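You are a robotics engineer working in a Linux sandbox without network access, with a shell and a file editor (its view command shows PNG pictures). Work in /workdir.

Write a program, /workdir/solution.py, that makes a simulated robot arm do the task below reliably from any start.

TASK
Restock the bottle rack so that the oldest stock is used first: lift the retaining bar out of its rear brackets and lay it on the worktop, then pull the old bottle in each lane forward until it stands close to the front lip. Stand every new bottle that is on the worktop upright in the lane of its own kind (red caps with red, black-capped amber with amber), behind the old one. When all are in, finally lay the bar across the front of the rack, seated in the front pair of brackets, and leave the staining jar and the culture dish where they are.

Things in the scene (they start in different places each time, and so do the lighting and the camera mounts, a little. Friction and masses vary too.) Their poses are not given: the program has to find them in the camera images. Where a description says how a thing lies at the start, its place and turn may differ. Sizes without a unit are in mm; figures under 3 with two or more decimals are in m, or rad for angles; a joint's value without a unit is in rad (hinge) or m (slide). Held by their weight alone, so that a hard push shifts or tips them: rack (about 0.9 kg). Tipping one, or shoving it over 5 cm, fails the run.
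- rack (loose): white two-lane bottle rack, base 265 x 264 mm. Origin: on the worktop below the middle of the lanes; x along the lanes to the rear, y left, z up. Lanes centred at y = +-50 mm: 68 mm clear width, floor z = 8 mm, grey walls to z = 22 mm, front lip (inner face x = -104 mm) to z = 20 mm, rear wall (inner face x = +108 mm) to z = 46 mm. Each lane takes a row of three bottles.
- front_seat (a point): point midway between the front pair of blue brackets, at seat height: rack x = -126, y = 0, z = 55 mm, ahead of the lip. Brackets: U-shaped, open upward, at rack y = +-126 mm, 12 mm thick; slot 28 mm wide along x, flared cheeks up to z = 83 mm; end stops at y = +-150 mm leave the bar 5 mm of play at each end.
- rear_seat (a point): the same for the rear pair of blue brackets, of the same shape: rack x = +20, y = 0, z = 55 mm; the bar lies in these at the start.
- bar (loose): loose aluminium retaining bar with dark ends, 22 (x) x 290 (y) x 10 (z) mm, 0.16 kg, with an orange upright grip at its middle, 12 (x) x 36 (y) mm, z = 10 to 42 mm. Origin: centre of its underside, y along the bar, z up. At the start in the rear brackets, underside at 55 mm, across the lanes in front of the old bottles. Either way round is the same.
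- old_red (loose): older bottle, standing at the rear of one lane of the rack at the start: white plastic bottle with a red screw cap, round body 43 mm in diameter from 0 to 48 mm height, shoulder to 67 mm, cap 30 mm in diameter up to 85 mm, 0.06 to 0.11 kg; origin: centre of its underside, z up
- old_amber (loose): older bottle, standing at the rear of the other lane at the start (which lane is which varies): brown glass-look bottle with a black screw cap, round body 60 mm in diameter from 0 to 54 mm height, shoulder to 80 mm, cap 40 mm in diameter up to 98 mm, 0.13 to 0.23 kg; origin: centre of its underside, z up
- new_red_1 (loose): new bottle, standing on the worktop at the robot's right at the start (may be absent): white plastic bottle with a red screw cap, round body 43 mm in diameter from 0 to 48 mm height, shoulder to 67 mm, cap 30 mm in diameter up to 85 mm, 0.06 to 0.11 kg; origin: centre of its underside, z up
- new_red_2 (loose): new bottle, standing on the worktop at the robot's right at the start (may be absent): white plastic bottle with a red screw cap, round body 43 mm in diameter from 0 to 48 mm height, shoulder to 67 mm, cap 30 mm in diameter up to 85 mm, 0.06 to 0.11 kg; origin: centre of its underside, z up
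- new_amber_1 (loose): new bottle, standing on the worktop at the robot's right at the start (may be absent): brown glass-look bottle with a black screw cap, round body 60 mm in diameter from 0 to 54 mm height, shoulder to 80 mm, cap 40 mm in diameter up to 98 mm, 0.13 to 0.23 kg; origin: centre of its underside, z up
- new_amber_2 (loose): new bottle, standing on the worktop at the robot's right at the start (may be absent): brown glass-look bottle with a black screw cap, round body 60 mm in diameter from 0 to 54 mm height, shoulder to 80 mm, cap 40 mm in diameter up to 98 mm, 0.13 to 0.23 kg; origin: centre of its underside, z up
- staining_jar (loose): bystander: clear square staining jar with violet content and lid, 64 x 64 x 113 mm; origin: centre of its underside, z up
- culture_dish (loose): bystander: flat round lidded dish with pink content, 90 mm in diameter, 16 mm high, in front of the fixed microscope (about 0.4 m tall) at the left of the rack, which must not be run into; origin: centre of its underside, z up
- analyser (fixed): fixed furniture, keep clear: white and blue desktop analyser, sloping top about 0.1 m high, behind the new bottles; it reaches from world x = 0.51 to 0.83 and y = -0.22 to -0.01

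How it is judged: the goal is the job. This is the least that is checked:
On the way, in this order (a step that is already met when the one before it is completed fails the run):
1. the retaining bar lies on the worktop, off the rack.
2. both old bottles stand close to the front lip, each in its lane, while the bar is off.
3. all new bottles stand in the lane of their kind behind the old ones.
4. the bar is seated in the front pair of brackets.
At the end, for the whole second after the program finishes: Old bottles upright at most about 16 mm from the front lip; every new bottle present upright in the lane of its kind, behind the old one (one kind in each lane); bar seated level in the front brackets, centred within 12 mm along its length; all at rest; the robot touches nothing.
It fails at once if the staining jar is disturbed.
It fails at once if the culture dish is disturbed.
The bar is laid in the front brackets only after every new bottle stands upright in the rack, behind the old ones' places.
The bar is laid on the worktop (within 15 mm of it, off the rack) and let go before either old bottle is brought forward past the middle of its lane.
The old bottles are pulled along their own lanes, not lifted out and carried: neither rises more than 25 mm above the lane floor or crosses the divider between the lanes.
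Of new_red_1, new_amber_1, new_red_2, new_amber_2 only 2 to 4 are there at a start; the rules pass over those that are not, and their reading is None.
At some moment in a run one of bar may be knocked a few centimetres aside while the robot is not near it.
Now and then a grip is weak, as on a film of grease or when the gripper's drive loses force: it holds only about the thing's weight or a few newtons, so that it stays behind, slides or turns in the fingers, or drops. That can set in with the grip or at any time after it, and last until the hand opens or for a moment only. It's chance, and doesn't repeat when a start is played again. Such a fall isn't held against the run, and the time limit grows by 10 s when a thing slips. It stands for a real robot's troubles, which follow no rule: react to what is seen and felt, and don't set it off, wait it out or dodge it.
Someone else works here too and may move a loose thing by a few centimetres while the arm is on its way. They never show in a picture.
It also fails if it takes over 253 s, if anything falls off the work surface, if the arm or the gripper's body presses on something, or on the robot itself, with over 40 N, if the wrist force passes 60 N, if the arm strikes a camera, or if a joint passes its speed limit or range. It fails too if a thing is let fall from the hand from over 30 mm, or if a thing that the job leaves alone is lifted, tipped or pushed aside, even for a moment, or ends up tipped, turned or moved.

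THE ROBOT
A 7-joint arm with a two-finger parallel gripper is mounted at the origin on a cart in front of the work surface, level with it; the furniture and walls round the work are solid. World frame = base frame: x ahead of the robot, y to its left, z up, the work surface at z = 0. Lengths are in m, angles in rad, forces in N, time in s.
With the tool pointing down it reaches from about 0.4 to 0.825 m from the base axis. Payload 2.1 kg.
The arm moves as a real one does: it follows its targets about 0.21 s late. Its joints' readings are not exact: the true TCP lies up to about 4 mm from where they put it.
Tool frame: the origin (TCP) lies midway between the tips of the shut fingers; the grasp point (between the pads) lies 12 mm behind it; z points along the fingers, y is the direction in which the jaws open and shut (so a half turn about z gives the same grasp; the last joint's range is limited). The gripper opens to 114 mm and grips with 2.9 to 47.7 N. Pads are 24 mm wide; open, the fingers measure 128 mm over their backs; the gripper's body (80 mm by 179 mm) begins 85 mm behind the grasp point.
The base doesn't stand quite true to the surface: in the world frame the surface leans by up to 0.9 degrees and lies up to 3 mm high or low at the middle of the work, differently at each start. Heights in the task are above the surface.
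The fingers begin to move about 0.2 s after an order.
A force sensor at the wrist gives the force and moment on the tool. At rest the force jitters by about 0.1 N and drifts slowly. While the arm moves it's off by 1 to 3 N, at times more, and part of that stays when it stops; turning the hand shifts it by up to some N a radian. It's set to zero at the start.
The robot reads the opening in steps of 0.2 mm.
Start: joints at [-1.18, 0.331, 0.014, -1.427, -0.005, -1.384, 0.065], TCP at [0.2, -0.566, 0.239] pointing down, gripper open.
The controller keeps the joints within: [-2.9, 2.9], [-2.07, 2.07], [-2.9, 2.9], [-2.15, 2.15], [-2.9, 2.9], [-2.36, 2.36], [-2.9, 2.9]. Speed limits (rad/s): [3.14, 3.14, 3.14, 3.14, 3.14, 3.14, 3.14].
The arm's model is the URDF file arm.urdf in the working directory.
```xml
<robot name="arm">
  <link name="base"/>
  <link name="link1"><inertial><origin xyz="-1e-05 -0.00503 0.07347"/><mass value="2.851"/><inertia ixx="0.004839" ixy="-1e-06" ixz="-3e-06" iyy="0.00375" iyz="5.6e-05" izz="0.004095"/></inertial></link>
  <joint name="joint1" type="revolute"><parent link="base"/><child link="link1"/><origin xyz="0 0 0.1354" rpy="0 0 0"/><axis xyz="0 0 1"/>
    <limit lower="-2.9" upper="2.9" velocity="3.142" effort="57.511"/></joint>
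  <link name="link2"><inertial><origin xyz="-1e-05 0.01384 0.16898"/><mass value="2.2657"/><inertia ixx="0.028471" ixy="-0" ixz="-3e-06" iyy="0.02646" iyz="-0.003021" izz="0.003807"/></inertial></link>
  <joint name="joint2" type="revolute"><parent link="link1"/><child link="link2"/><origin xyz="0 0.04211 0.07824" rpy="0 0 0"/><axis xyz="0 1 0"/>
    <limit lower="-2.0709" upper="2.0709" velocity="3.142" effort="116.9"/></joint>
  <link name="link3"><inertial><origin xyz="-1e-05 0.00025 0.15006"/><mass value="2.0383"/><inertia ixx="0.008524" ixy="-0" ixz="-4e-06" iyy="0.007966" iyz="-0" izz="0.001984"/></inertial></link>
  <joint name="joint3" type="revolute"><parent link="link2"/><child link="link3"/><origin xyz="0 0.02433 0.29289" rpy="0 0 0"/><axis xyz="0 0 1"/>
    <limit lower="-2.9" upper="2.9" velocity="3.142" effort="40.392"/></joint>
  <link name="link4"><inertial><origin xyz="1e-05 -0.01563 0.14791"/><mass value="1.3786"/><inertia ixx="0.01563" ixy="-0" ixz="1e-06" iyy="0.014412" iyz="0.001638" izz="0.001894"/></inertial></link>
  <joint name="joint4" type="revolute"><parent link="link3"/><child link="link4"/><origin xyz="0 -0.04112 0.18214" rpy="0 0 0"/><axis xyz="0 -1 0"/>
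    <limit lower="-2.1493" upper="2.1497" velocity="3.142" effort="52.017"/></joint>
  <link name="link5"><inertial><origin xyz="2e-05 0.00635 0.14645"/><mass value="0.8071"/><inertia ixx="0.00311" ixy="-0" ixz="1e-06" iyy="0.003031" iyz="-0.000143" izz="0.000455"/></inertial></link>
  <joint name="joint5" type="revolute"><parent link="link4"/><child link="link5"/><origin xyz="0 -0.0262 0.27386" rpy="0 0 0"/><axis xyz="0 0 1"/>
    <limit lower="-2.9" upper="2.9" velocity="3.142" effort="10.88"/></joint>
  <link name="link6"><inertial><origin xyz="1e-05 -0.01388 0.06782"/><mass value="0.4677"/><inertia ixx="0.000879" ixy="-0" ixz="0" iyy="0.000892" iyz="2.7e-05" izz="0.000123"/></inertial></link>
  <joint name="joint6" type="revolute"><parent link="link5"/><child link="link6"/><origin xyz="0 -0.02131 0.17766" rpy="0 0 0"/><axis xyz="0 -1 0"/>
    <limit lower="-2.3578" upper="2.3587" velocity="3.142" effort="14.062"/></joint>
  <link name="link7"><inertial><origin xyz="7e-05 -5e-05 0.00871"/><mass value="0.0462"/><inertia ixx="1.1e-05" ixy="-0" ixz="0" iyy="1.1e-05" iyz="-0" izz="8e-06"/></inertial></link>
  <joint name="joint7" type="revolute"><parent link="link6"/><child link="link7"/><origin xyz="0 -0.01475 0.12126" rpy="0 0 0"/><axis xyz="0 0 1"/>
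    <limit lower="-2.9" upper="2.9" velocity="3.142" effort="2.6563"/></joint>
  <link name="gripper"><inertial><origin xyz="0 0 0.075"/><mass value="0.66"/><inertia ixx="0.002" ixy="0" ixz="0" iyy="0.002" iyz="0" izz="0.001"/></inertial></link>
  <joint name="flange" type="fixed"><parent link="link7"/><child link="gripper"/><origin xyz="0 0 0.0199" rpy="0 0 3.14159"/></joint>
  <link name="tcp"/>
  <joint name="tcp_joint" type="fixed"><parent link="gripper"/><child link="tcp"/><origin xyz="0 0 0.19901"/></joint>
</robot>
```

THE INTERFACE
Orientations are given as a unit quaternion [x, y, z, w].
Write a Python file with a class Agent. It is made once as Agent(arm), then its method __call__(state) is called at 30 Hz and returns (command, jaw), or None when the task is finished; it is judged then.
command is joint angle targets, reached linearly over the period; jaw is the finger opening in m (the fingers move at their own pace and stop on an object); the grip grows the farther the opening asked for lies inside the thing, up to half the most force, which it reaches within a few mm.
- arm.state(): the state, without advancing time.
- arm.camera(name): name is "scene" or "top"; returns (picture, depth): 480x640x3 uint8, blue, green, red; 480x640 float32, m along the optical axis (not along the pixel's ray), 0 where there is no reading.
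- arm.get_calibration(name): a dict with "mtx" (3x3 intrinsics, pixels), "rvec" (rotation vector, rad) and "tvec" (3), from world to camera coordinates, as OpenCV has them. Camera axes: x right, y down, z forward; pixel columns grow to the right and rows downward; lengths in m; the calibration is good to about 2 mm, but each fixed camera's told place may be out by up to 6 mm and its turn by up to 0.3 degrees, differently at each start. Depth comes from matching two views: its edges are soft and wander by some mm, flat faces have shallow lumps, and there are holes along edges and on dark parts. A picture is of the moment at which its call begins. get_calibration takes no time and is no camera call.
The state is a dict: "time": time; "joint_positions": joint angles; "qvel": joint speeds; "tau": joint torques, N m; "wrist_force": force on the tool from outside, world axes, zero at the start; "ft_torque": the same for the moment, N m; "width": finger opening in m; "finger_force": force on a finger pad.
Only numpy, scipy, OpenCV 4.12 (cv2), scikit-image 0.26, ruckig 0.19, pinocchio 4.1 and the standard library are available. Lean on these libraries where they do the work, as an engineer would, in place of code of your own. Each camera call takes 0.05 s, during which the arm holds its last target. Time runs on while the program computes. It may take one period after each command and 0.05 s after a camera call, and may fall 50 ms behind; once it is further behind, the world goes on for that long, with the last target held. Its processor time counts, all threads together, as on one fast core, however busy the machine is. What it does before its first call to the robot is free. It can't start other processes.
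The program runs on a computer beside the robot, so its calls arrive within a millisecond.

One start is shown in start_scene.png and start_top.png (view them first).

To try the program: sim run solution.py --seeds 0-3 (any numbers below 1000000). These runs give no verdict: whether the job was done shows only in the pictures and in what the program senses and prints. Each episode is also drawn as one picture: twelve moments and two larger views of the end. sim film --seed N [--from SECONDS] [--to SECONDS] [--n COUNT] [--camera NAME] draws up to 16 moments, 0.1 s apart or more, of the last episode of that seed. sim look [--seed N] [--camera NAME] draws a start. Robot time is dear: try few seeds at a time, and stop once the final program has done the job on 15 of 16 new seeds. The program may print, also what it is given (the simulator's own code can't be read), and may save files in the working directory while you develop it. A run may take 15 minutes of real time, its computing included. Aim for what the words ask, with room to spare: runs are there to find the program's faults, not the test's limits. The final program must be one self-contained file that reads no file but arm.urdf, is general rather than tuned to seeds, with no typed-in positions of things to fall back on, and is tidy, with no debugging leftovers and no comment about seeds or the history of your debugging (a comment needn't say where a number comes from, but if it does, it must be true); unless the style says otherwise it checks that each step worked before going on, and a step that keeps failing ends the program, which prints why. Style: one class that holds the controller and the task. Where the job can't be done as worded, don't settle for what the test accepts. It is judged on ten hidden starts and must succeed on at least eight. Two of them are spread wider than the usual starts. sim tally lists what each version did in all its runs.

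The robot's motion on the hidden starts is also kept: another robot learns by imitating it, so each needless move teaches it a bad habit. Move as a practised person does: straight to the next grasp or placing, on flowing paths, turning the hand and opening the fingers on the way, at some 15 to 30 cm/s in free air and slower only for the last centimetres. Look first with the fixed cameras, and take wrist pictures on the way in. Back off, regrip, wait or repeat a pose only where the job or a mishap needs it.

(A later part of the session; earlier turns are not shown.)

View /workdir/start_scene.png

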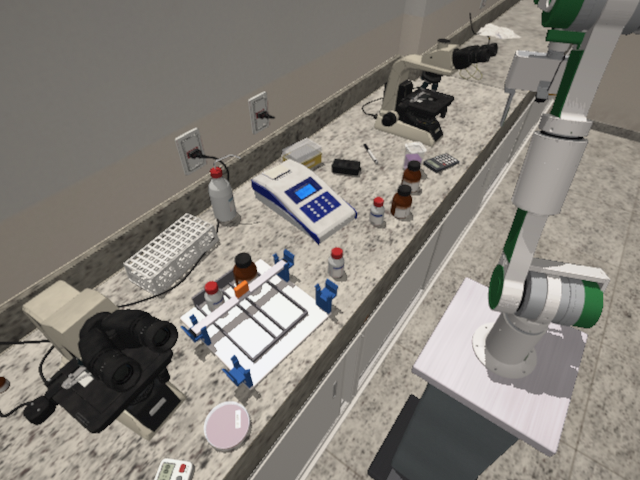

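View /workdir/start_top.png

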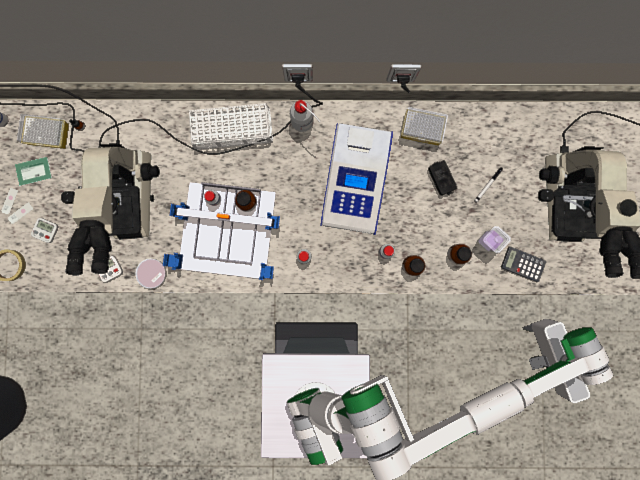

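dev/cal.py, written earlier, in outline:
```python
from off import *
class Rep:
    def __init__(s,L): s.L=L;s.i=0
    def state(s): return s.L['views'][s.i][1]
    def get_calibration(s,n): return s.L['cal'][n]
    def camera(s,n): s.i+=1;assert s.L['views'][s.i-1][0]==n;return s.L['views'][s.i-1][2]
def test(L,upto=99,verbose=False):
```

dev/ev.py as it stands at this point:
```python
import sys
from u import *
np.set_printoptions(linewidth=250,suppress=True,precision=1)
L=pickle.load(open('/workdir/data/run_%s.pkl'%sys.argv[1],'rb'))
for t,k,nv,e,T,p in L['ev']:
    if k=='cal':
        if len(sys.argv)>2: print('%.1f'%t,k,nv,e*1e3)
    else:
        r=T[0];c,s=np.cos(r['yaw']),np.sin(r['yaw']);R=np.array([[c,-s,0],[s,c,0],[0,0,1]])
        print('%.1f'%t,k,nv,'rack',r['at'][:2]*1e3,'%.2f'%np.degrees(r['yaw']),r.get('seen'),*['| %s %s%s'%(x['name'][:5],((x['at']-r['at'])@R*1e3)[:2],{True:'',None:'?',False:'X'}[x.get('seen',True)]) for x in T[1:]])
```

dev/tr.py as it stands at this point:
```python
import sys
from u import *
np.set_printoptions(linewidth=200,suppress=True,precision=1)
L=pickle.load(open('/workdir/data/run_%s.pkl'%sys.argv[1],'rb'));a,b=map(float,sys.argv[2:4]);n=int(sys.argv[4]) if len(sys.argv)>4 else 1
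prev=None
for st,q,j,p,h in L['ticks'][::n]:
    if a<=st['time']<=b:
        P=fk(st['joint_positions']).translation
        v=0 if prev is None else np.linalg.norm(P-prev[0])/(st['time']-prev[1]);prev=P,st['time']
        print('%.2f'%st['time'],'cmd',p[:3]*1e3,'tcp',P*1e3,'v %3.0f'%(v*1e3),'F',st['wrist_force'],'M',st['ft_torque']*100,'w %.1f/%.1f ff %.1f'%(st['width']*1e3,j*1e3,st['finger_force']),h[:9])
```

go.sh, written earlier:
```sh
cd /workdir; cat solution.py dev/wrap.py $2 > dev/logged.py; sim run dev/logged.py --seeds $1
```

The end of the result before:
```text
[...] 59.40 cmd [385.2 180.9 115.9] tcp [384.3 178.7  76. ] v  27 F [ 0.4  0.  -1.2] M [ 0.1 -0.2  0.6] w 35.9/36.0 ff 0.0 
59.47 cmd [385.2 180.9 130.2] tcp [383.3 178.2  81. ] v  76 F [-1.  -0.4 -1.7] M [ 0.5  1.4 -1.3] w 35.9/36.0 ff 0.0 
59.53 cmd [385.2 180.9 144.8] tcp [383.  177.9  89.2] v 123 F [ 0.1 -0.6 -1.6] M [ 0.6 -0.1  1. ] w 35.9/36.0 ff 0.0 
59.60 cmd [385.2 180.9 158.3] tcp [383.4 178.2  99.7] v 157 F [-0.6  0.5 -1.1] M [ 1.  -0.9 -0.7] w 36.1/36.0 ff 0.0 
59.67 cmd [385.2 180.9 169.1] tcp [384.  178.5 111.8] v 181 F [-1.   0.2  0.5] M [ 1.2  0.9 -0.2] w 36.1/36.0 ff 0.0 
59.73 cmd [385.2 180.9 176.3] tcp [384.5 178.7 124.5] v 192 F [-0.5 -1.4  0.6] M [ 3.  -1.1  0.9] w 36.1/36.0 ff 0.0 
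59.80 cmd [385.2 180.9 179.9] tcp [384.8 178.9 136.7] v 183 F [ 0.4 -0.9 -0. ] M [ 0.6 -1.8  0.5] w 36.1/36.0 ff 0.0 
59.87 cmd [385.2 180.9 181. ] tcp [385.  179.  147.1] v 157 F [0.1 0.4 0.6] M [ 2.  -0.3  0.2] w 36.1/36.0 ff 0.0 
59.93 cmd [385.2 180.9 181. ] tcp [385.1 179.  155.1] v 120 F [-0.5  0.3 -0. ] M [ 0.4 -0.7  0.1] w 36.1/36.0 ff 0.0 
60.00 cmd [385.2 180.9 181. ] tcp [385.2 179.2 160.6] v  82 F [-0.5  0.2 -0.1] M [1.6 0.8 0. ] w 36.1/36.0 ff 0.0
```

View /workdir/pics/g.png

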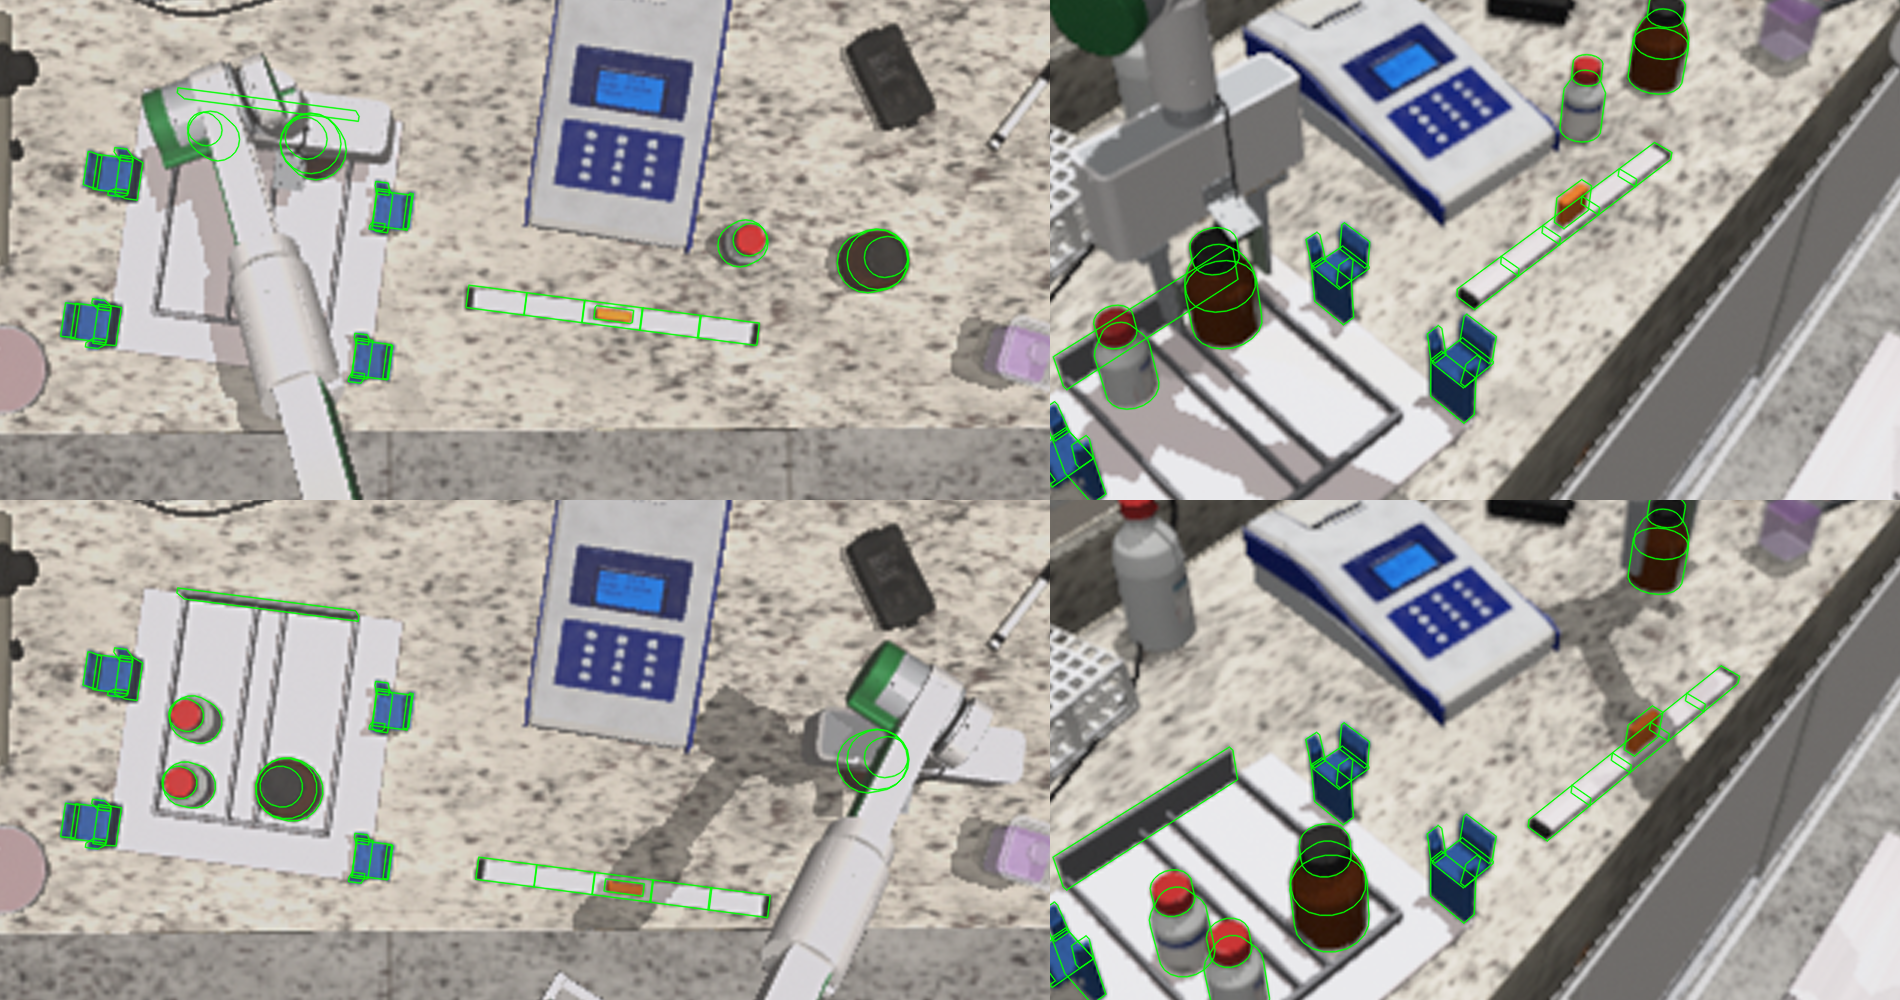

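```bash
cd /workdir && cat > dev/err.py <<'E'
from cal import *
# placement error of each released thing, as seen later by each camera alone, under the calibration in force at release and the final one
for r in sys.argv[1:]:
    L=run(r);T=L['ticks'];looks=[e for e in L['ev'] if e[1]=='look'];print(r,'hand marks',len(L['hm']),looks[-1][3][15:]*1e3)
    for k in range(1,len(T)-25):
        if T[k-1][4] and not T[k][4]:
            t0=T[k][0]['time'];later=[e for e in looks if e[0]>t0+1.5][:2];before=[e for e in looks if e[0]<t0][-1]
            out=[]
            for e in later:
                a,F=at_event(L,e,e);a.errors=before[3];a._apply_calibration()
                tool=a._tool(T[k+3][0]['joint_positions']);g=tool.act(np.array([0,0,-.012]))
                t=min(a.things[1:],key=lambda t:np.linalg.norm(t.at[:2]-g[:2]));F.i=e[2]-2;V=[a._view(n) for n in S.CAMERAS];a._relief(V[0])
                for v in V:
                    ok=a._locate(t,[v],.01);out.append(((t.at-g)@S.turn(a.rack.yaw))[:2]*1e3 if ok else '   ----   ')
            print('  %.1f %-12s yaw %4.0f'%(t0,T[k-1][4][:9],np.degrees(T[k][3][3])),'true-cmd',((g-T[k][3][:3])@S.turn(a.rack.yaw))*1e3,'|',*out)
E
python3 dev/err.py 82162 92069 44802 32368; python3 dev/ev.py 32368 | cut -c1-90 | tail -12
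```

```text
82162 hand marks 23 [ 0.4 -2.  -0.   0.7 -0.1 -0.2 -0. ]
  8.8 bar          yaw  -98 true-cmd [0.3 0.4 2.7] | [ 1.8 -4.1] [ 3.7 -3.8] [ 1.8 -4. ] [ 3.7 -3.9]
  13.9 old amber    yaw   -8 true-cmd [1.5 1.1 0.4] |    ----    [-0.3  2.5]    ----    [0.5 3.2]
  18.4 old red b    yaw   -8 true-cmd [1.2 0.1 0.1] | [-0.8  1.5] [-0.8  1.8]    ----    [-0.1  1.7]
  27.2 new red b    yaw   -8 true-cmd [0.1 0.  1.3] | [-5.3  4.6] [-5.6  4.3]    ----    [-6.   4.5]
  36.4 new amber    yaw   -8 true-cmd [0.  0.3 1.3] | [-6.2  3.8] [-4.3  3.1] [-5.9  3.7]    ----   
  43.9 bar          yaw   -8 true-cmd [127.7 -49.8 -35.7] |
92069 hand marks 25 [-0.7 -1.1 -0.4  0.3 -0.1 -0.1 -0. ]
  9.3 bar          yaw -103 true-cmd [ 0.1 -0.   1.4] | [21.1 26.9] [22.7 25.4] [21.1 26.9]    ----   
  15.2 old amber    yaw   -6 true-cmd [ 3.2 -0.2  0.4] | [12.9  3.8] [14.1  2.7]    ----       ----   
  16.5 old amber    yaw   -6 true-cmd [-0.6  0.6  1. ] | [6. 2.] [7.7 0.8]    ----       ----   
  21.1 old red b    yaw   -6 true-cmd [1.9 0.3 0.7] | [-0.2  0.9] [-0.5  1.3]    ----    [-0.3  1.2]
  27.8 new amber    yaw   -6 true-cmd [0.1 0.2 1.3] | [0.3 1.4] [1.8 0.7]    ----    [2.5 1.5]
  34.7 new amber    yaw   -6 true-cmd [0.2 0.1 1.3] | [-0.6  1.7] [0.8 0.2] [-0.3  1.5]    ----   
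  42.7 new red b    yaw   -6 true-cmd [0.1 0.2 1.3] | [-2.5  2. ] [-2.6  2.4] [-2.5  2.1] [-2.6  2.3]
  48.4 new red b    yaw   -6 true-cmd [ 0.9 -0.3  3.7] | [185.6  93.6] [186.8  92.1]    ----    [186.3  88.6]
  54.0 new red b    yaw   -6 true-cmd [0.1 0.1 1.3] | [-1.6  1.2] [-1.1  0.9] [-1.6  1.2] [-1.1  0.9]
  62.9 bar          yaw   84 true-cmd [186.7  49.8 -39.7] |
44802 hand marks 24 [ 0.1 -1.8 -0.1  0.9 -0.1 -0.   0. ]
  8.3 bar          yaw  -87 true-cmd [ 0.1 -0.   1.4] | [1.5 0.4]    ----    [1.6 0.4] [ 3. -1.]
  13.2 old amber    yaw   -4 true-cmd [3.3 0.7 1.1] | [-0.2  1.1] [0.7 1. ]    ----    [1.4 1.4]
  17.7 old red b    yaw   -4 true-cmd [1.8 0.5 0.7] | [-0.3  0.3] [-0.8  1. ]    ----    [-0.5  0.8]
  25.7 new amber    yaw   -4 true-cmd [0.1 0.1 1.3] | [-3.9  0.7] [-2.   0.7]    ----    [-1.3  1.1]
  34.7 new red b    yaw   -4 true-cmd [0.1 0.1 1.3] | [-2.5 -0.1] [-2.9  0.9] [-3.4 -0.4] [-2.8  0.9]
  41.5 bar          yaw  -94 true-cmd [120.2  49.5 -39.7] |
32368 hand marks 25 [ 1.5 -1.3  1.8  0.2  0.5 -0.  -0. ]
  8.0 bar          yaw  -76 true-cmd [0.1 0.  1.7] | [ 1.3 -0.3] [ 2.4 -4.1] [ 1.4 -0.4] [ 3.2 -1.9]
  12.8 old amber    yaw    6 true-cmd [-1.6  0.4  0.2] | [26.1 99.3] [26.1 99.8]    ----    [24.8 98.8]
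  14.9 old amber    yaw    6 true-cmd [ 0.8 -0.1  0.4] | [-3.2  1.6] [-5.1  2.9]    ----       ----   
  19.5 old red b    yaw    6 true-cmd [ 0.6  0.1 -0.1] | [ 0.4 -0.1] [-0.2  0.8]    ----    [-0.1  0.8]
  26.0 new amber    yaw    6 true-cmd [0.2 0.1 1.3] | [-0.6  2.4] [-2.1  2.5]    ----    [-0.9  2.3]
  33.0 new amber    yaw    6 true-cmd [0.2 0.1 1.3] | [-0.5  1.9] [-2.4  2. ] [-0.8  2.5]    ----   
  41.4 new red b    yaw    6 true-cmd [0.1 0.2 1.3] | [-1.9  1.4] [-2.1  1.6]    ----    [-2.2  1.9]
  50.7 new red b    yaw    6 true-cmd [0.1 0.2 1.3] | [-1.1 -0.4] [-0.3  1.1] [-0.9  0.7] [-0.4  1.2]
  58.8 bar          yaw  -84 true-cmd [186.7  49.7 -41.3] |
36.9 look 40 rack [510.5 194.5] 6.33 True | bar [ 230.3 -106.7] | new r [-174.5 -441.3] | 
39.8 check 41 rack [510.5 194.5] 6.33 True | bar [ 230.3 -106.7] | new r [-174.5 -441.3] |
41.6 look 43 rack [510.5 194.4] 6.40 True | bar [ 229.8 -106.7] | new r [-6.4 50. ] | new 
44.6 check 44 rack [510.5 194.4] 6.40 True | bar [ 229.8 -106.7] | new r [-6.4 50. ] | new
45.9 look 46 rack [510.6 194.5] 6.37 True | bar [ 230.3 -106.9] | new r [-8.4 51.7] | new 
49.2 check 47 rack [510.6 194.5] 6.37 True | bar [ 230.3 -106.9] | new r [-8.4 51.7] | new
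50.9 look 49 rack [510.7 194.2] 6.30 True | bar [ 229.7 -106.1] | new r [-8.6 51.9] | new 
52.7 check 50 rack [510.7 194.2] 6.30 True | bar [ 229.7 -106.1] | new r [-8.6 51.9] | new
54.0 look 52 rack [510.5 194.7] 6.30 True | bar [ 229.9 -106.6] | new r [-8.3 51.4] | new 
56.4 check 53 rack [510.5 194.7] 6.30 True | bar [ 229.9 -106.6] | new r [-8.3 51.4] | new
58.9 look 55 rack [510.5 194.4] 6.39 True | bar [-126.1    0.6] | new r [-8.6 52.4] | new 
60.2 look 57 rack [510.6 194.4] 6.39 True | bar [-126.1    0.6] | new r [-9.2 52.6] | new
```

```bash
cd /workdir && cat > dev/res.py <<'E'
from cal import *
for r in sys.argv[1:]:
    L=run(r);T=L['ticks'];looks=[e for e in L['ev'] if e[1]=='look'];e=looks[-1];a,F=at_event(L,e,e);print(r,e[3]*1e3)
    for i,(n,st,_) in enumerate(L['views']):
        F.i=i;v=a._view(n);a.hand_marks=[S.Record(camera=n)]*0;a._mark_hand(v)
        if a.hand_marks:
            m=a.hand_marks[0];tool=a._tool(v.q);P=tool.act(np.array([0,0,S.RIM[2]]));d=m.pixel-a._pixels(n,P)
            J=np.array([a._pixels(n,P+x)-a._pixels(n,P) for x in np.eye(3)*.001]).T
            print('  %.1f %-5s'%(st['time'],n),P*1e3,'px',d,'mm(xy)',np.linalg.solve(J[:,:2],d),'qv %.2f'%np.abs(st['qvel']).max())
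    for k in range(1,len(T)):
        if T[k][4] and not T[k-1][4]:
            print('  grip %.1f'%T[k][0]['time'],T[k][4],(a._tool(T[k][0]['joint_positions']).act(np.array([0,0,-.012]))-T[k][3][:3])*1e3)
E
python3 dev/res.py 82162 92069
```

```text
82162 [-0.4 -1.6 -1.6 -1.8 -0.4 -2.1 -0.8  0.1  3.   3.3  3.2  1.5 17.6  1.8 -1.2  0.4 -2.  -0.   0.7 -0.1 -0.2 -0. ]
  0.0 top   [ 201.6 -557.1  447. ] px [-0.2 -0.2] mm(xy) [0.4 0.4] qv 0.01
  0.1 scene [ 201.8 -557.1  447. ] px [0.2 1.3] mm(xy) [-2.8 10.1] qv 0.01
  1.7 scene [ 297.9 -343.3  350.8] px [ 0.5 -0.1] mm(xy) [-0.8 -1.3] qv 0.58
  2.5 scene [ 378.  -166.2  342.1] px [ 0.6 -0.1] mm(xy) [-0.9 -1.3] qv 0.63
  3.3 scene [455.8  12.1 341.8] px [ 0.9 -0.2] mm(xy) [-1.1 -1.8] qv 0.54
  4.0 scene [528.2 174.9 342.4] px [1.1 0.3] mm(xy) [-2.4 -0.6] qv 0.49
  5.1 scene [563.8 252.  277.9] px [0.5 0. ] mm(xy) [-0.8 -0.6] qv 0.06
  8.9 scene [441.1 -94.7 222.6] px [-0.2  0.4] mm(xy) [-0.5  1.8] qv 0.00
  11.0 scene [572.8 131.4 344.3] px [0.6 0.1] mm(xy) [-1.2 -0.5] qv 0.93
  12.3 scene [610.4 195.1 241. ] px [0. 0.] mm(xy) [-0.  0.] qv 0.04
  14.1 scene [469.  215.3 238.2] px [0. 0.] mm(xy) [-0.  0.] qv 0.01
  15.4 scene [543.6 256.3 345.8] px [-5.9  4.3] mm(xy) [-1.2 15.8] qv 0.75
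  16.8 scene [620.9 293.1 236.7] px [0. 0.] mm(xy) [-0.  0.] qv 0.04
  18.6 scene [473.6 314.3 234.1] px [-0.1 -0.1] mm(xy) [ 0.3 -0.1] qv 0.01
  21.3 scene [ 503.6 -142.   344.9] px [-1.   0.8] mm(xy) [-0.3  5. ] qv 0.73
  22.6 top   [ 512.4 -226.6  229.3] px [0. 0.] mm(xy) [-0. -0.] qv 0.06
  22.7 scene [ 512.2 -226.6  228.1] px [0. 0.] mm(xy) [-0.  0.] qv 0.03
  25.6 scene [537.8 220.2 368.1] px [0.  0.3] mm(xy) [-0.7  0.7] qv 0.69
  27.3 top   [542.7 305.2 235.1] px [0. 0.] mm(xy) [-0. -0.] qv 0.01
  27.4 scene [542.7 305.2 234.8] px [ 0.1 -0.2] mm(xy) [ 0.3 -0.5] qv 0.01
  30.5 scene [ 499.4 -264.3  343.9] px [-1.2  0.9] mm(xy) [-0.2  6.7] qv 0.45
  31.8 top   [ 494.5 -353.8  233.3] px [0. 0.] mm(xy) [-0. -0.] qv 0.07
  31.8 scene [ 494.5 -353.6  232. ] px [0. 0.] mm(xy) [-0.  0.] qv 0.04
  34.9 scene [529.7 122.6 372.3] px [0.  0.3] mm(xy) [-0.8  0.9] qv 0.47
  36.6 scene [537.5 205.3 239. ] px [0. 0.] mm(xy) [-0.  0.] qv 0.01
  38.7 scene [430.9 -40.3 342.5] px [-1.7  0.8] mm(xy) [1.1 5.2] qv 0.55
  40.0 top   [ 398.  -110.7  221. ] px [0. 0.] mm(xy) [-0. -0.] qv 0.07
  40.1 scene [ 397.8 -111.   219.9] px [-0.5  0.1] mm(xy) [0.8 1.1] qv 0.05
  42.5 scene [433.5 185.3 359.2] px [ 1.  -0.4] mm(xy) [-0.7 -2. ] qv 0.48
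  44.0 top   [443.9 268.1 274.5] px [-0.3  0.2] mm(xy) [-0.5  0.8] qv 0.01
  44.1 scene [443.9 268.  274.2] px [0. 0.] mm(xy) [-0.  0.] qv 0.01
  45.2 top   [443.2 268.5 366.1] px [0. 0.] mm(xy) [-0. -0.] qv 0.03
  45.3 scene [443.3 268.3 366.7] px [0.2 0.1] mm(xy) [-0.4 -0. ] qv 0.02
  grip 5.3 bar [0.9 0.6 2. ]
  grip 12.5 old amber bottle [ 0.1 -0.3  1.9]
  grip 17.0 old red bottle [ 0.5 -0.2  1.8]
  grip 22.9 new red bottle [1.5 0.8 0.9]
  grip 32.0 new amber bottle [1.4 0.2 0.8]
  grip 40.3 bar [1.1 0.1 0.8]
92069 [ 1.5 -2.   2.1 -2.9  0.4  0.6  1.9  0.1 -0.9 -0.5  2.1 -0.5 -7.2 -7.6  2.7 -0.7 -1.1 -0.4  0.3 -0.1 -0.1 -0. ]
  0.0 top   [ 205.7 -568.4  436. ] px [-0.4  0.3] mm(xy) [-0.7  0.9] qv 0.01
  0.1 scene [ 205.6 -568.4  436. ] px [0.5 0.1] mm(xy) [-1.2  0.1] qv 0.00
  1.5 top   [ 292.8 -399.3  357.4] px [0. 0.] mm(xy) [-0. -0.] qv 0.69
  1.7 scene [ 309.6 -364.3  348. ] px [0. 0.] mm(xy) [-0.  0.] qv 0.54
  2.3 top   [ 379.9 -223.5  343.4] px [0. 0.] mm(xy) [-0. -0.] qv 0.79
  2.5 scene [ 399.6 -182.8  343.4] px [0. 0.] mm(xy) [-0.  0.] qv 0.62
  3.1 top   [464.1 -48.  343.3] px [0.  0.2] mm(xy) [-0.5 -0. ] qv 0.69
  3.3 scene [481.7 -13.3 343.5] px [0.3 0.1] mm(xy) [-0.8 -0. ] qv 0.49
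  3.8 scene [543.  110.6 343.9] px [0. 0.] mm(xy) [-0.  0.] qv 0.50
  4.9 top   [579.5 179.8 277.7] px [-0.2  0. ] mm(xy) [-0.   0.5] qv 0.08
  4.9 scene [579.5 180.1 276.5] px [0.1 0.2] mm(xy) [-0.6  0.4] qv 0.05
  9.4 top   [ 552.2 -384.2  221. ] px [ 0.2 -0.2] mm(xy) [ 0.6 -0.5] qv 0.01
  9.5 scene [ 552.2 -384.2  220.7] px [ 0.  -0.3] mm(xy) [ 0.9 -1.7] qv 0.01
  12.2 scene [612.7  51.7 344.7] px [0.2 0.2] mm(xy) [-0.9  0.4] qv 0.47
  13.4 top   [625.1 126.4 240.9] px [0.2 0. ] mm(xy) [ 0.  -0.5] qv 0.06
  13.4 scene [624.9 126.7 239.7] px [0. 0.] mm(xy) [-0.  0.] qv 0.04
  15.6 top   [474.1 140.7 235.3] px [-0.2 -0.3] mm(xy) [0.8 0.6] qv 0.06
  15.7 scene [474.  140.6 235.3] px [0.  0.3] mm(xy) [-0.5  0.8] qv 0.01
  16.7 scene [485.2 141.4 237.6] px [0. 0.] mm(xy) [-0.  0.] qv 0.01
  18.1 scene [562.1 181.8 344.6] px [0.2 0.2] mm(xy) [-0.8  0.3] qv 0.72
  19.3 top   [637.9 227.1 236.9] px [-0.2  0. ] mm(xy) [-0.   0.5] qv 0.05
  19.4 scene [637.8 227.1 235.8] px [0. 0.] mm(xy) [-0.  0.] qv 0.04
  21.3 top   [488.  241.4 233.7] px [0. 0.] mm(xy) [-0. -0.] qv 0.02
  21.3 scene [487.7 241.4 233.7] px [0.1 0.2] mm(xy) [-0.5  0.3] qv 0.01
  23.2 scene [459.6  45.3 344.2] px [-0.1  0.3] mm(xy) [-0.4  1. ] qv 0.56
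  24.4 top   [444.9 -23.9 233.3] px [0. 0.] mm(xy) [-0. -0.] qv 0.08
  24.4 scene [444.9 -24.1 231.9] px [0. 0.] mm(xy) [-0.  0.] qv 0.06
  26.3 scene [517.4  72.  370.3] px [0.2 0.2] mm(xy) [-0.8  0.4] qv 0.72
  27.9 top   [562.2 134.  238.5] px [5.5 0.4] mm(xy) [ -0.7 -14.6] qv 0.02
  28.0 scene [562.2 134.  238.2] px [-0.2 -0.1] mm(xy) [ 0.6 -0. ] qv 0.01
  29.7 scene [481.2 -28.8 343.2] px [0. 0.] mm(xy) [-0.  0.] qv 0.51
  30.9 top   [ 440.3 -103.9  233.3] px [1.  0.1] mm(xy) [-0.2 -2.7] qv 0.08
  31.0 scene [ 440.2 -104.   231.9] px [-0.3 -0.1] mm(xy) [0.8 0. ] qv 0.05
  33.1 scene [576.   62.3 370.6] px [0.2 0.1] mm(xy) [-0.6  0.1] qv 0.53
  34.8 top   [627.4 127.5 238.5] px [-0.5 -0.1] mm(xy) [0.2 1.3] qv 0.02
  34.9 scene [627.3 127.5 238.2] px [0. 0.] mm(xy) [-0.  0.] qv 0.01
  37.1 scene [ 470.5 -142.2  343.6] px [-0.2  0.1] mm(xy) [0.2 0.7] qv 0.54
  38.3 top   [ 429.1 -209.1  228.8] px [ 0.1 -0.3] mm(xy) [ 0.8 -0.3] qv 0.07
  38.4 scene [ 428.9 -209.3  227.6] px [-0.3 -0.1] mm(xy) [ 0.9 -0. ] qv 0.04
  41.1 scene [533.4 147.9 367. ] px [0.6 0.2] mm(xy) [-1.4 -0.1] qv 0.41
  42.8 top   [557.7 234.9 234.5] px [-0.2 -0.2] mm(xy) [0.5 0.6] qv 0.02
  42.9 scene [557.7 234.9 234.2] px [0. 0.] mm(xy) [-0.  0.] qv 0.01
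  46.2 scene [ 400.4 -354.1  343.4] px [0. 0.] mm(xy) [-0.  0.] qv 0.48
  47.4 top   [ 381.5 -434.3  228.7] px [ 0.3 -0.2] mm(xy) [ 0.5 -0.8] qv 0.06
  47.5 scene [ 381.4 -434.2  227.6] px [0. 0.] mm(xy) [-0.  0.] qv 0.04
  48.8 top   [ 381.7 -433.8  225.6] px [ 0.3 -0.2] mm(xy) [ 0.6 -0.8] qv 0.01
  48.8 scene [ 381.6 -433.8  225.4] px [-0.3 -0.1] mm(xy) [ 1.  -0.1] qv 0.01
  52.4 scene [593.3 145.5 368. ] px [0.4 0.2] mm(xy) [-1.2  0.1] qv 0.44
  54.1 top   [623.9 228.3 234.5] px [-0.2  0.2] mm(xy) [-0.6  0.5] qv 0.01
  54.2 scene [623.9 228.3 234.2] px [-0.1 -0.2] mm(xy) [ 0.6 -0.3] qv 0.01
  57.0 scene [ 582.5 -274.9  344.9] px [ 0.3 -0.1] mm(xy) [-0.4 -1. ] qv 1.08
  58.4 top   [ 575.9 -359.5  222.7] px [-4.6 -1.2] mm(xy) [ 2.9 12.4] qv 0.06
  58.4 scene [ 576.  -359.5  221.6] px [ 0.  -0.3] mm(xy) [ 0.9 -1.6] qv 0.04
  61.5 scene [457.9 113.9 361.9] px [0.3 0.4] mm(xy) [-1.2  0.8] qv 0.59
  63.0 top   [433.4 196.7 275.5] px [-0.3  0.2] mm(xy) [-0.5  0.8] qv 0.02
  63.1 scene [433.4 196.7 275.2] px [0.  0.3] mm(xy) [-0.5  0.7] qv 0.01
  64.3 top   [433.4 196.6 367.9] px [-0.5  0.2] mm(xy) [-0.5  1.2] qv 0.04
  64.4 scene [433.3 196.6 368.5] px [0.3 0.4] mm(xy) [-1.1  0.6] qv 0.02
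  grip 5.2 bar [ 0.2 -0.1  0.5]
  grip 13.7 old amber bottle [ 0.4 -0.3  0.7]
  grip 16.0 old amber bottle [-1.3 -0.3 -1.3]
  grip 19.7 old red bottle [0.4 0.2 0.8]
  grip 24.7 new amber bottle [-0.1  0.3  0.5]
  grip 31.2 new amber bottle [ 0.9 -0.1  0.6]
  grip 38.6 new red bottle [0.7 0.2 0.5]
  grip 47.7 new red bottle [ 0.2 -0.1  0.5]
  grip 49.1 new red bottle [ 0.2 -0.3  0. ]
  grip 58.7 bar [-0.2 -0.2  0.6]
```

```bash
cd /workdir && sed -i 's/a.errors=before\[3\]/a.errors=(looks[-1] if os.environ.get("FIN") else before)[3]/; 1a import os' dev/err.py && FIN=1 python3 dev/err.py 82162 92069 32368; python3 dev/ev.py 82162 1 | grep cal | cut -c1-200; python3 dev/tr.py 82162 26.4 28 2
```

```text
82162 hand marks 23 [ 0.4 -2.  -0.   0.7 -0.1 -0.2 -0. ]
  8.8 bar          yaw  -98 true-cmd [1.4 0.5 3.1] | [ 0.7 -5.1] [ 2.4 -5.4] [ 0.7 -5. ] [ 2.4 -5.4]
  13.9 old amber    yaw   -8 true-cmd [1.9 1.5 1.2] |    ----    [-0.7  1.2]    ----    [0.2 2. ]
  18.4 old red b    yaw   -8 true-cmd [1.3 0.7 1.1] | [-0.5  0.8] [-0.5  1.1]    ----    [0. 1.]
  27.2 new red b    yaw   -8 true-cmd [0.2 0.6 1.9] | [-5.1  4.1] [-5.4  3.8]    ----    [-5.8  4. ]
  36.4 new amber    yaw   -8 true-cmd [0.3 0.9 2.1] | [-5.3  2.8] [-3.9  2.5] [-5.7  3.1]    ----   
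  43.9 bar          yaw   -8 true-cmd [128.  -49.2 -34.9] |
92069 hand marks 25 [-0.7 -1.1 -0.4  0.3 -0.1 -0.1 -0. ]
  9.3 bar          yaw -103 true-cmd [ 0.6 -0.4  1.8] | [20.5 27.5] [21.8 26. ] [20.6 27.4]    ----   
  15.2 old amber    yaw   -6 true-cmd [3.7 0.1 0.3] | [12.5  3.9] [13.6  2.3]    ----       ----   
  16.5 old amber    yaw   -6 true-cmd [-0.2  0.7  1.1] | [6.2 2.3] [7.3 0.7]    ----       ----   
  21.1 old red b    yaw   -6 true-cmd [2.1 0.5 0.7] | [-0.5  0.8] [-0.7  1.3]    ----    [-0.6  1.2]
  27.8 new amber    yaw   -6 true-cmd [0.3 0.2 1.3] | [0.1 1.5] [1.6 0.7]    ----    [2.4 1.5]
  34.7 new amber    yaw   -6 true-cmd [0.2 0.1 1.3] | [-0.6  1.7] [0.8 0.2] [-0.3  1.5]    ----   
  42.7 new red b    yaw   -6 true-cmd [0.1 0.2 1.3] | [-2.5  2. ] [-2.6  2.4] [-2.5  2.1] [-2.6  2.3]
  48.4 new red b    yaw   -6 true-cmd [ 0.9 -0.3  3.7] | [185.6  93.6] [186.8  92.1]    ----    [186.3  88.6]
  54.0 new red b    yaw   -6 true-cmd [0.1 0.1 1.3] | [-1.6  1.2] [-1.1  0.9] [-1.6  1.2] [-1.1  0.9]
  62.9 bar          yaw   84 true-cmd [186.7  49.8 -39.7] |
32368 hand marks 25 [ 1.5 -1.3  1.8  0.2  0.5 -0.  -0. ]
  8.0 bar          yaw  -76 true-cmd [0.5 0.4 2.4] | [ 1.3 -0.8] [ 2.1 -4.7] [ 1.2 -0.8] [ 2.7 -2.3]
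  12.8 old amber    yaw    6 true-cmd [-1.2  0.7  0.2] | [25.8 99.1] [25.8 99.6]    ----       ----   
  14.9 old amber    yaw    6 true-cmd [1.1 0.1 0.2] | [-3.5  1.2] [-5.4  2.6]    ----       ----   
  19.5 old red b    yaw    6 true-cmd [ 0.8  0.3 -0.2] | [ 0.2 -0.2] [-0.3  0.7]    ----    [-0.2  0.7]
  26.0 new amber    yaw    6 true-cmd [0.2 0.1 1.4] | [-0.8  2.7] [-2.1  2.4]    ----    [-0.9  2.2]
  33.0 new amber    yaw    6 true-cmd [0.2 0.1 1.3] | [-0.5  1.9] [-2.4  2. ] [-0.8  2.5]    ----   
  41.4 new red b    yaw    6 true-cmd [0.1 0.2 1.3] | [-1.9  1.4] [-2.1  1.6]    ----    [-2.2  1.9]
  50.7 new red b    yaw    6 true-cmd [0.1 0.2 1.3] | [-1.1 -0.4] [-0.3  1.1] [-0.9  0.7] [-0.4  1.2]
  58.8 bar          yaw  -84 true-cmd [186.7  49.7 -41.3] |
0.0 cal 2 [ 0.3 -1.2 -1.  -1.3 -0.7 -2.9 -0.5  1.1  0.7  1.1  2.7  3.4 18.7  1.  -0.7  0.   0.   0.   0.   0.  -0.  -0. ]
0.0 cal 2 [ 0.3 -1.3 -1.  -1.3 -0.7 -2.9 -0.5  1.2  0.6  1.1  2.7  3.4 18.7  1.3 -0.6  0.   0.   0.   0.  -0.   0.   0. ]
1.9 cal 4 [-0.6 -1.4 -1.4 -1.2 -0.5 -0.8 -0.3  1.5  1.3  2.9  3.   1.6 19.4  1.5 -1.4  0.2 -0.1 -0.1 -0.5  0.  -0.2  0. ]
2.6 cal 6 [-0.6 -1.3 -1.3 -1.1 -0.5 -0.5 -0.4  1.3  1.4  3.2  2.6  1.7 19.4  1.5 -1.6  0.1 -0.2 -0.2 -0.6 -0.  -0.3  0. ]
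3.5 cal 8 [-0.4 -1.  -1.2 -0.8 -0.4  0.4 -0.6  0.9  1.5  4.   1.7  2.7 19.2  1.5 -1.8  0.1 -0.4 -0.3 -1.2  0.  -0.5  0. ]
5.0 cal 11 [-0.6 -1.4 -1.3 -1.2 -0.6 -1.  -0.6  0.9  1.9  3.5  2.5  0.9 19.2  1.7 -1.7  0.2 -0.6 -0.3 -0.5 -0.  -0.3  0. ]
8.9 cal 13 [-0.6 -1.5 -1.3 -1.2 -0.6 -1.  -0.6  0.8  2.   3.4  2.7  1.  19.1  1.7 -1.5  0.2 -0.7 -0.2 -0.2 -0.1 -0.3 -0. ]
12.2 cal 16 [-0.5 -1.6 -1.3 -1.4 -0.7 -1.5 -0.6  0.5  2.3  3.4  2.9  0.6 19.   1.8 -1.4  0.3 -1.1 -0.2 -0.1 -0.1 -0.3 -0. ]
14.1 cal 18 [-0.5 -1.7 -1.3 -1.5 -0.8 -1.5 -0.5  0.7  2.5  2.9  3.2  0.6 19.   1.8 -1.3  0.1 -1.  -0.3  0.3 -0.2 -0.2  0. ]
16.7 cal 21 [-0.5 -1.7 -1.3 -1.5 -0.9 -1.7 -0.5  0.6  2.7  2.9  3.3  0.4 18.9  1.9 -1.3  0.  -1.3 -0.3  0.3 -0.2 -0.2  0. ]
18.6 cal 23 [-0.5 -1.7 -1.3 -1.5 -1.  -1.6 -0.6  0.8  2.7  2.6  3.2  0.5 18.8  1.9 -1.2 -0.1 -1.1 -0.5  0.3 -0.2 -0.2  0. ]
22.6 cal 26 [-0.6 -1.8 -1.4 -1.6 -0.9 -2.  -0.8  0.6  2.8  2.8  2.9  0.5 18.3  1.8 -1.5  0.1 -1.2 -0.3  0.2 -0.2 -0.2 -0. ]
27.3 cal 29 [-0.5 -1.8 -1.4 -1.5 -1.  -1.8 -0.9  0.6  2.8  2.6  2.9  0.4 18.5  1.8 -1.4 -0.1 -1.2 -0.4  0.1 -0.2 -0.2  0. ]
31.8 cal 32 [-0.3 -1.7 -1.3 -1.6 -0.8 -1.9 -0.9  0.3  2.7  2.8  2.8  0.7 18.5  1.8 -1.2  0.1 -1.3 -0.4  0.1 -0.3 -0.3 -0. ]
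36.6 cal 35 [-0.3 -1.7 -1.3 -1.6 -0.8 -1.9 -0.9  0.3  2.6  2.8  2.8  0.7 18.6  1.8 -1.2  0.1 -1.3 -0.3  0.1 -0.3 -0.3  0. ]
40.0 cal 38 [-0.3 -1.7 -1.3 -1.6 -0.8 -1.8 -0.8  0.4  2.6  2.7  3.   1.2 18.3  1.8 -1.1  0.1 -1.4 -0.3  0.2 -0.2 -0.3 -0. ]
44.0 cal 41 [-0.3 -1.6 -1.7 -1.8 -0.3 -2.3 -1.1  0.4  2.8  2.9  2.9  1.3 17.5  1.7 -1.4  0.3 -1.7 -0.1  0.6 -0.1 -0.3  0. ]
45.2 cal 43 [-0.4 -1.6 -1.6 -1.8 -0.4 -2.1 -0.8  0.1  3.   3.3  3.2  1.5 17.6  1.8 -1.2  0.4 -2.  -0.   0.7 -0.1 -0.2 -0. ]
26.40 cmd [542.6 304.9  90.1] tcp [544.5 302.2 131.3] v   0 F [-2.2 -0.8 -0.1] M [-0.1 -4.9  1.5] w 41.9/36.0 ff 23.8 new red b
26.47 cmd [542.6 304.9  77.3] tcp [544.4 302.5 118. ] v 200 F [-0.8 -0.9 -0.2] M [ 1.2 -4.5  0.6] w 41.9/36.0 ff 23.8 new red b
26.53 cmd [542.6 304.9  67.6] tcp [544.4 302.8 104.2] v 208 F [-1.5 -0.7  0.9] M [ 3.2 -6.9  0.3] w 41.9/36.0 ff 23.8 new red b
26.60 cmd [542.6 304.9  61.4] tcp [544.4 303.   90.6] v 203 F [-1.2 -0.2 -0.5] M [ 1.4 -5.5  0.9] w 41.9/36.0 ff 23.8 new red b
26.67 cmd [542.6 304.9  57.8] tcp [544.2 303.1  78.3] v 184 F [-1.6 -0.1 -0.7] M [-0.3 -4.3  1. ] w 41.9/36.0 ff 23.8 new red b
26.73 cmd [542.6 304.9  55.1] tcp [544.  303.2  68.3] v 152 F [-1.9  0.1 -2.2] M [ 1.4 -6.9  0.9] w 41.9/36.0 ff 23.8 new red b
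26.80 cmd [542.6 304.9  52.4] tcp [543.7 303.3  60.5] v 116 F [-1.   0.  -0.5] M [ 0.7 -5.8 -0.4] w 41.9/36.0 ff 23.8 new red b
26.87 cmd [542.6 304.9  49.8] tcp [543.5 303.5  54.8] v  86 F [-1.2 -0.3 -0.4] M [ 1.  -5.4  1.1] w 41.9/36.0 ff 23.8 new red b
26.93 cmd [542.6 304.9  47.1] tcp [543.3 303.6  50.4] v  66 F [-1.1  0.2 -0.2] M [ 0.6 -7.9  1.5] w 41.9/36.0 ff 23.8 new red b
27.00 cmd [542.6 304.9  45. ] tcp [543.1 303.8  46.7] v  55 F [-0.9  0.7 -0.7] M [ 2.3 -5.4  2.4] w 41.9/36.0 ff 23.8 new red b
27.07 cmd [542.6 304.9  44.5] tcp [542.9 304.1  43.5] v  49 F [-2.   0.6 -0.1] M [ 1.  -7.8  0.9] w 41.9/36.0 ff 23.8 new red b
27.13 cmd [542.6 304.9  44.5] tcp [542.7 304.2  40.7] v  42 F [-1.3 -0.2  0.1] M [ 0.4 -5.9  1.1] w 41.9/36.0 ff 23.8 new red b
27.20 cmd [542.6 304.9  44.5] tcp [542.5 304.2  38.6] v  31 F [-1.3  0.1  0.1] M [ 0.5 -6.2  0.3] w 41.9/67.0 ff 23.8 
27.27 cmd [542.6 304.9  44.5] tcp [542.5 304.3  37.4] v  19 F [-1.4  0.3  0. ] M [ 0.6 -5.8  2.9] w 41.9/67.0 ff 23.8 
27.33 cmd [542.6 304.9  44.5] tcp [542.5 304.3  36.7] v  10 F [-1.3 -0.1 -0.1] M [ 0.8 -6.3  2.3] w 41.9/67.0 ff 23.8 
27.50 cmd [542.6 304.9  44.8] tcp [542.6 304.4  36.2] v   3 F [-1.1  0.2  0.4] M [-0.9 -7.1  0.6] w 50.1/67.0 ff 0.0 
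27.57 cmd [542.6 304.9  46.9] tcp [542.7 304.4  36.2] v   1 F [-1.3  0.3  0.5] M [-0.4 -5.5  1.8] w 58.7/67.0 ff 0.0 
27.63 cmd [542.6 304.9  52.2] tcp [542.7 304.5  36.2] v   0 F [-1.3  0.3  0.7] M [-0.6 -4.8  1.7] w 64.8/67.0 ff 0.0 
27.70 cmd [542.6 304.9  61.1] tcp [542.5 304.4  36.2] v   2 F [-1.4  0.3  0.6] M [ 0.3 -5.4  2.3] w 66.4/67.0 ff 0.0 
27.77 cmd [542.6 304.9  73.3] tcp [541.2 303.6  36.4] v  24 F [-1.1  0.5  0.1] M [ 0.6 -9.1  1.7] w 66.9/67.0 ff 0.0 
27.83 cmd [542.6 304.9  87.6] tcp [538.7 302.1  39.8] v  67 F [-1.2 -0.8 -0.1] M [ 0.3 -5.2  1.4] w 66.9/67.0 ff 0.0 
27.90 cmd [542.6 304.9 102.3] tcp [538.1 301.8  47.9] v 121 F [-0.9 -0.9 -0.5] M [ 0.6 -5.2  2.2] w 67.1/67.0 ff 0.0 
27.97 cmd [542.6 304.9 116.9] tcp [540.  303.1  59.3] v 174 F [-2.1 -0.1  0.2] M [-0.3 -5.3  0.5] w 67.1/67.0 ff 0.0
```

```bash
cd /workdir && cat > dev/exp1.py <<'E'
_L=Agent
class Agent(_L):
    def _restock(s):
        s._survey()
        s.q, s.jaw = np.array(s.state["joint_positions"], float), s.state["width"]
        s.applied_errors = s.errors.copy();s._halt()
        new=[b for b in s.bottles if not b.old and b.kind=='red'][0];old=[b for b in s.bottles if b.old and b.kind=='red'][0]
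        s.job=(s._park,s.bar);s.tries[s.job]=1
        yield from s._park(s.bar)
        for b,dy in (new,.007),(old,0),(old,-.007):
            s.job=(s._next_job()[0],b);s.tries[s.job]=2
            g=s._plan_grip(b,b.at,s.rack.yaw);g.pose[:3]+=turn(g.pose[3])@(0,dy,0);p0=b.at.copy()
            yield from s._pick(b,g)
            yield from s._wait(.5)
            h=s._tool(s.state['joint_positions']).act(np.array([0,0,-.012]));F=s.state['wrist_force']
            yield from s._release(b,b.at[2])
            yield from s._rise(TALLEST+PAD_BACK)
            s._aim_level(np.r_[.45,0,0,s.pose[3],0]);yield from s._until(s._arrived);yield from s._wait(.3)
            s._look();R=turn(g.pose[3])
            print(b.name,dy,'before-hand',(p0-h)@R*1e3,'after-hand',(b.at-h)@R*1e3,F,[m.camera for m in b.marks])
E
bash dev/go.sh 15 dev/exp1.py | head -12
```

```text
seed 15: ran (31.39 s, 1.09 s of it while the program computed)
  peaks (forces smoothed over 0.04 s; joint_speed as a share of its limit): {'wrist_N': 14.15, 'joint_speed': 0.48}; upsets: ['bar knocked at 28.5 s']
  printed:
    new red bottle 0.007 before-hand [  0.2  -6.8 -36.6] after-hand [  0.5  -0.7 -36.6] [-0.9 -0.4  6. ] ['top', 'scene']
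    old red bottle 0 before-hand [  0.4   0.1 -35.9] after-hand [ -1.7   1.2 -35.9] [-0.9  0.   0.8] ['top', 'scene']
    old red bottle -0.007 before-hand [ -0.4   6.6 -36.8] after-hand [ -0.7   1.5 -36.8] [-1.2  0.4  4.5] ['top', 'scene']
    /workdir/data/run_82162.pkl
       bar [-121.5 -384.3    0. ] True 
       new red bottle [  36.6 -487.4    0. ] True 
       old red bottle [70.1 44.8  8. ] True 
       new amber bottle [  33.2 -610.1    0. ] True 
       old amber bottle [ 74.1 -50.4   8. ] True
```

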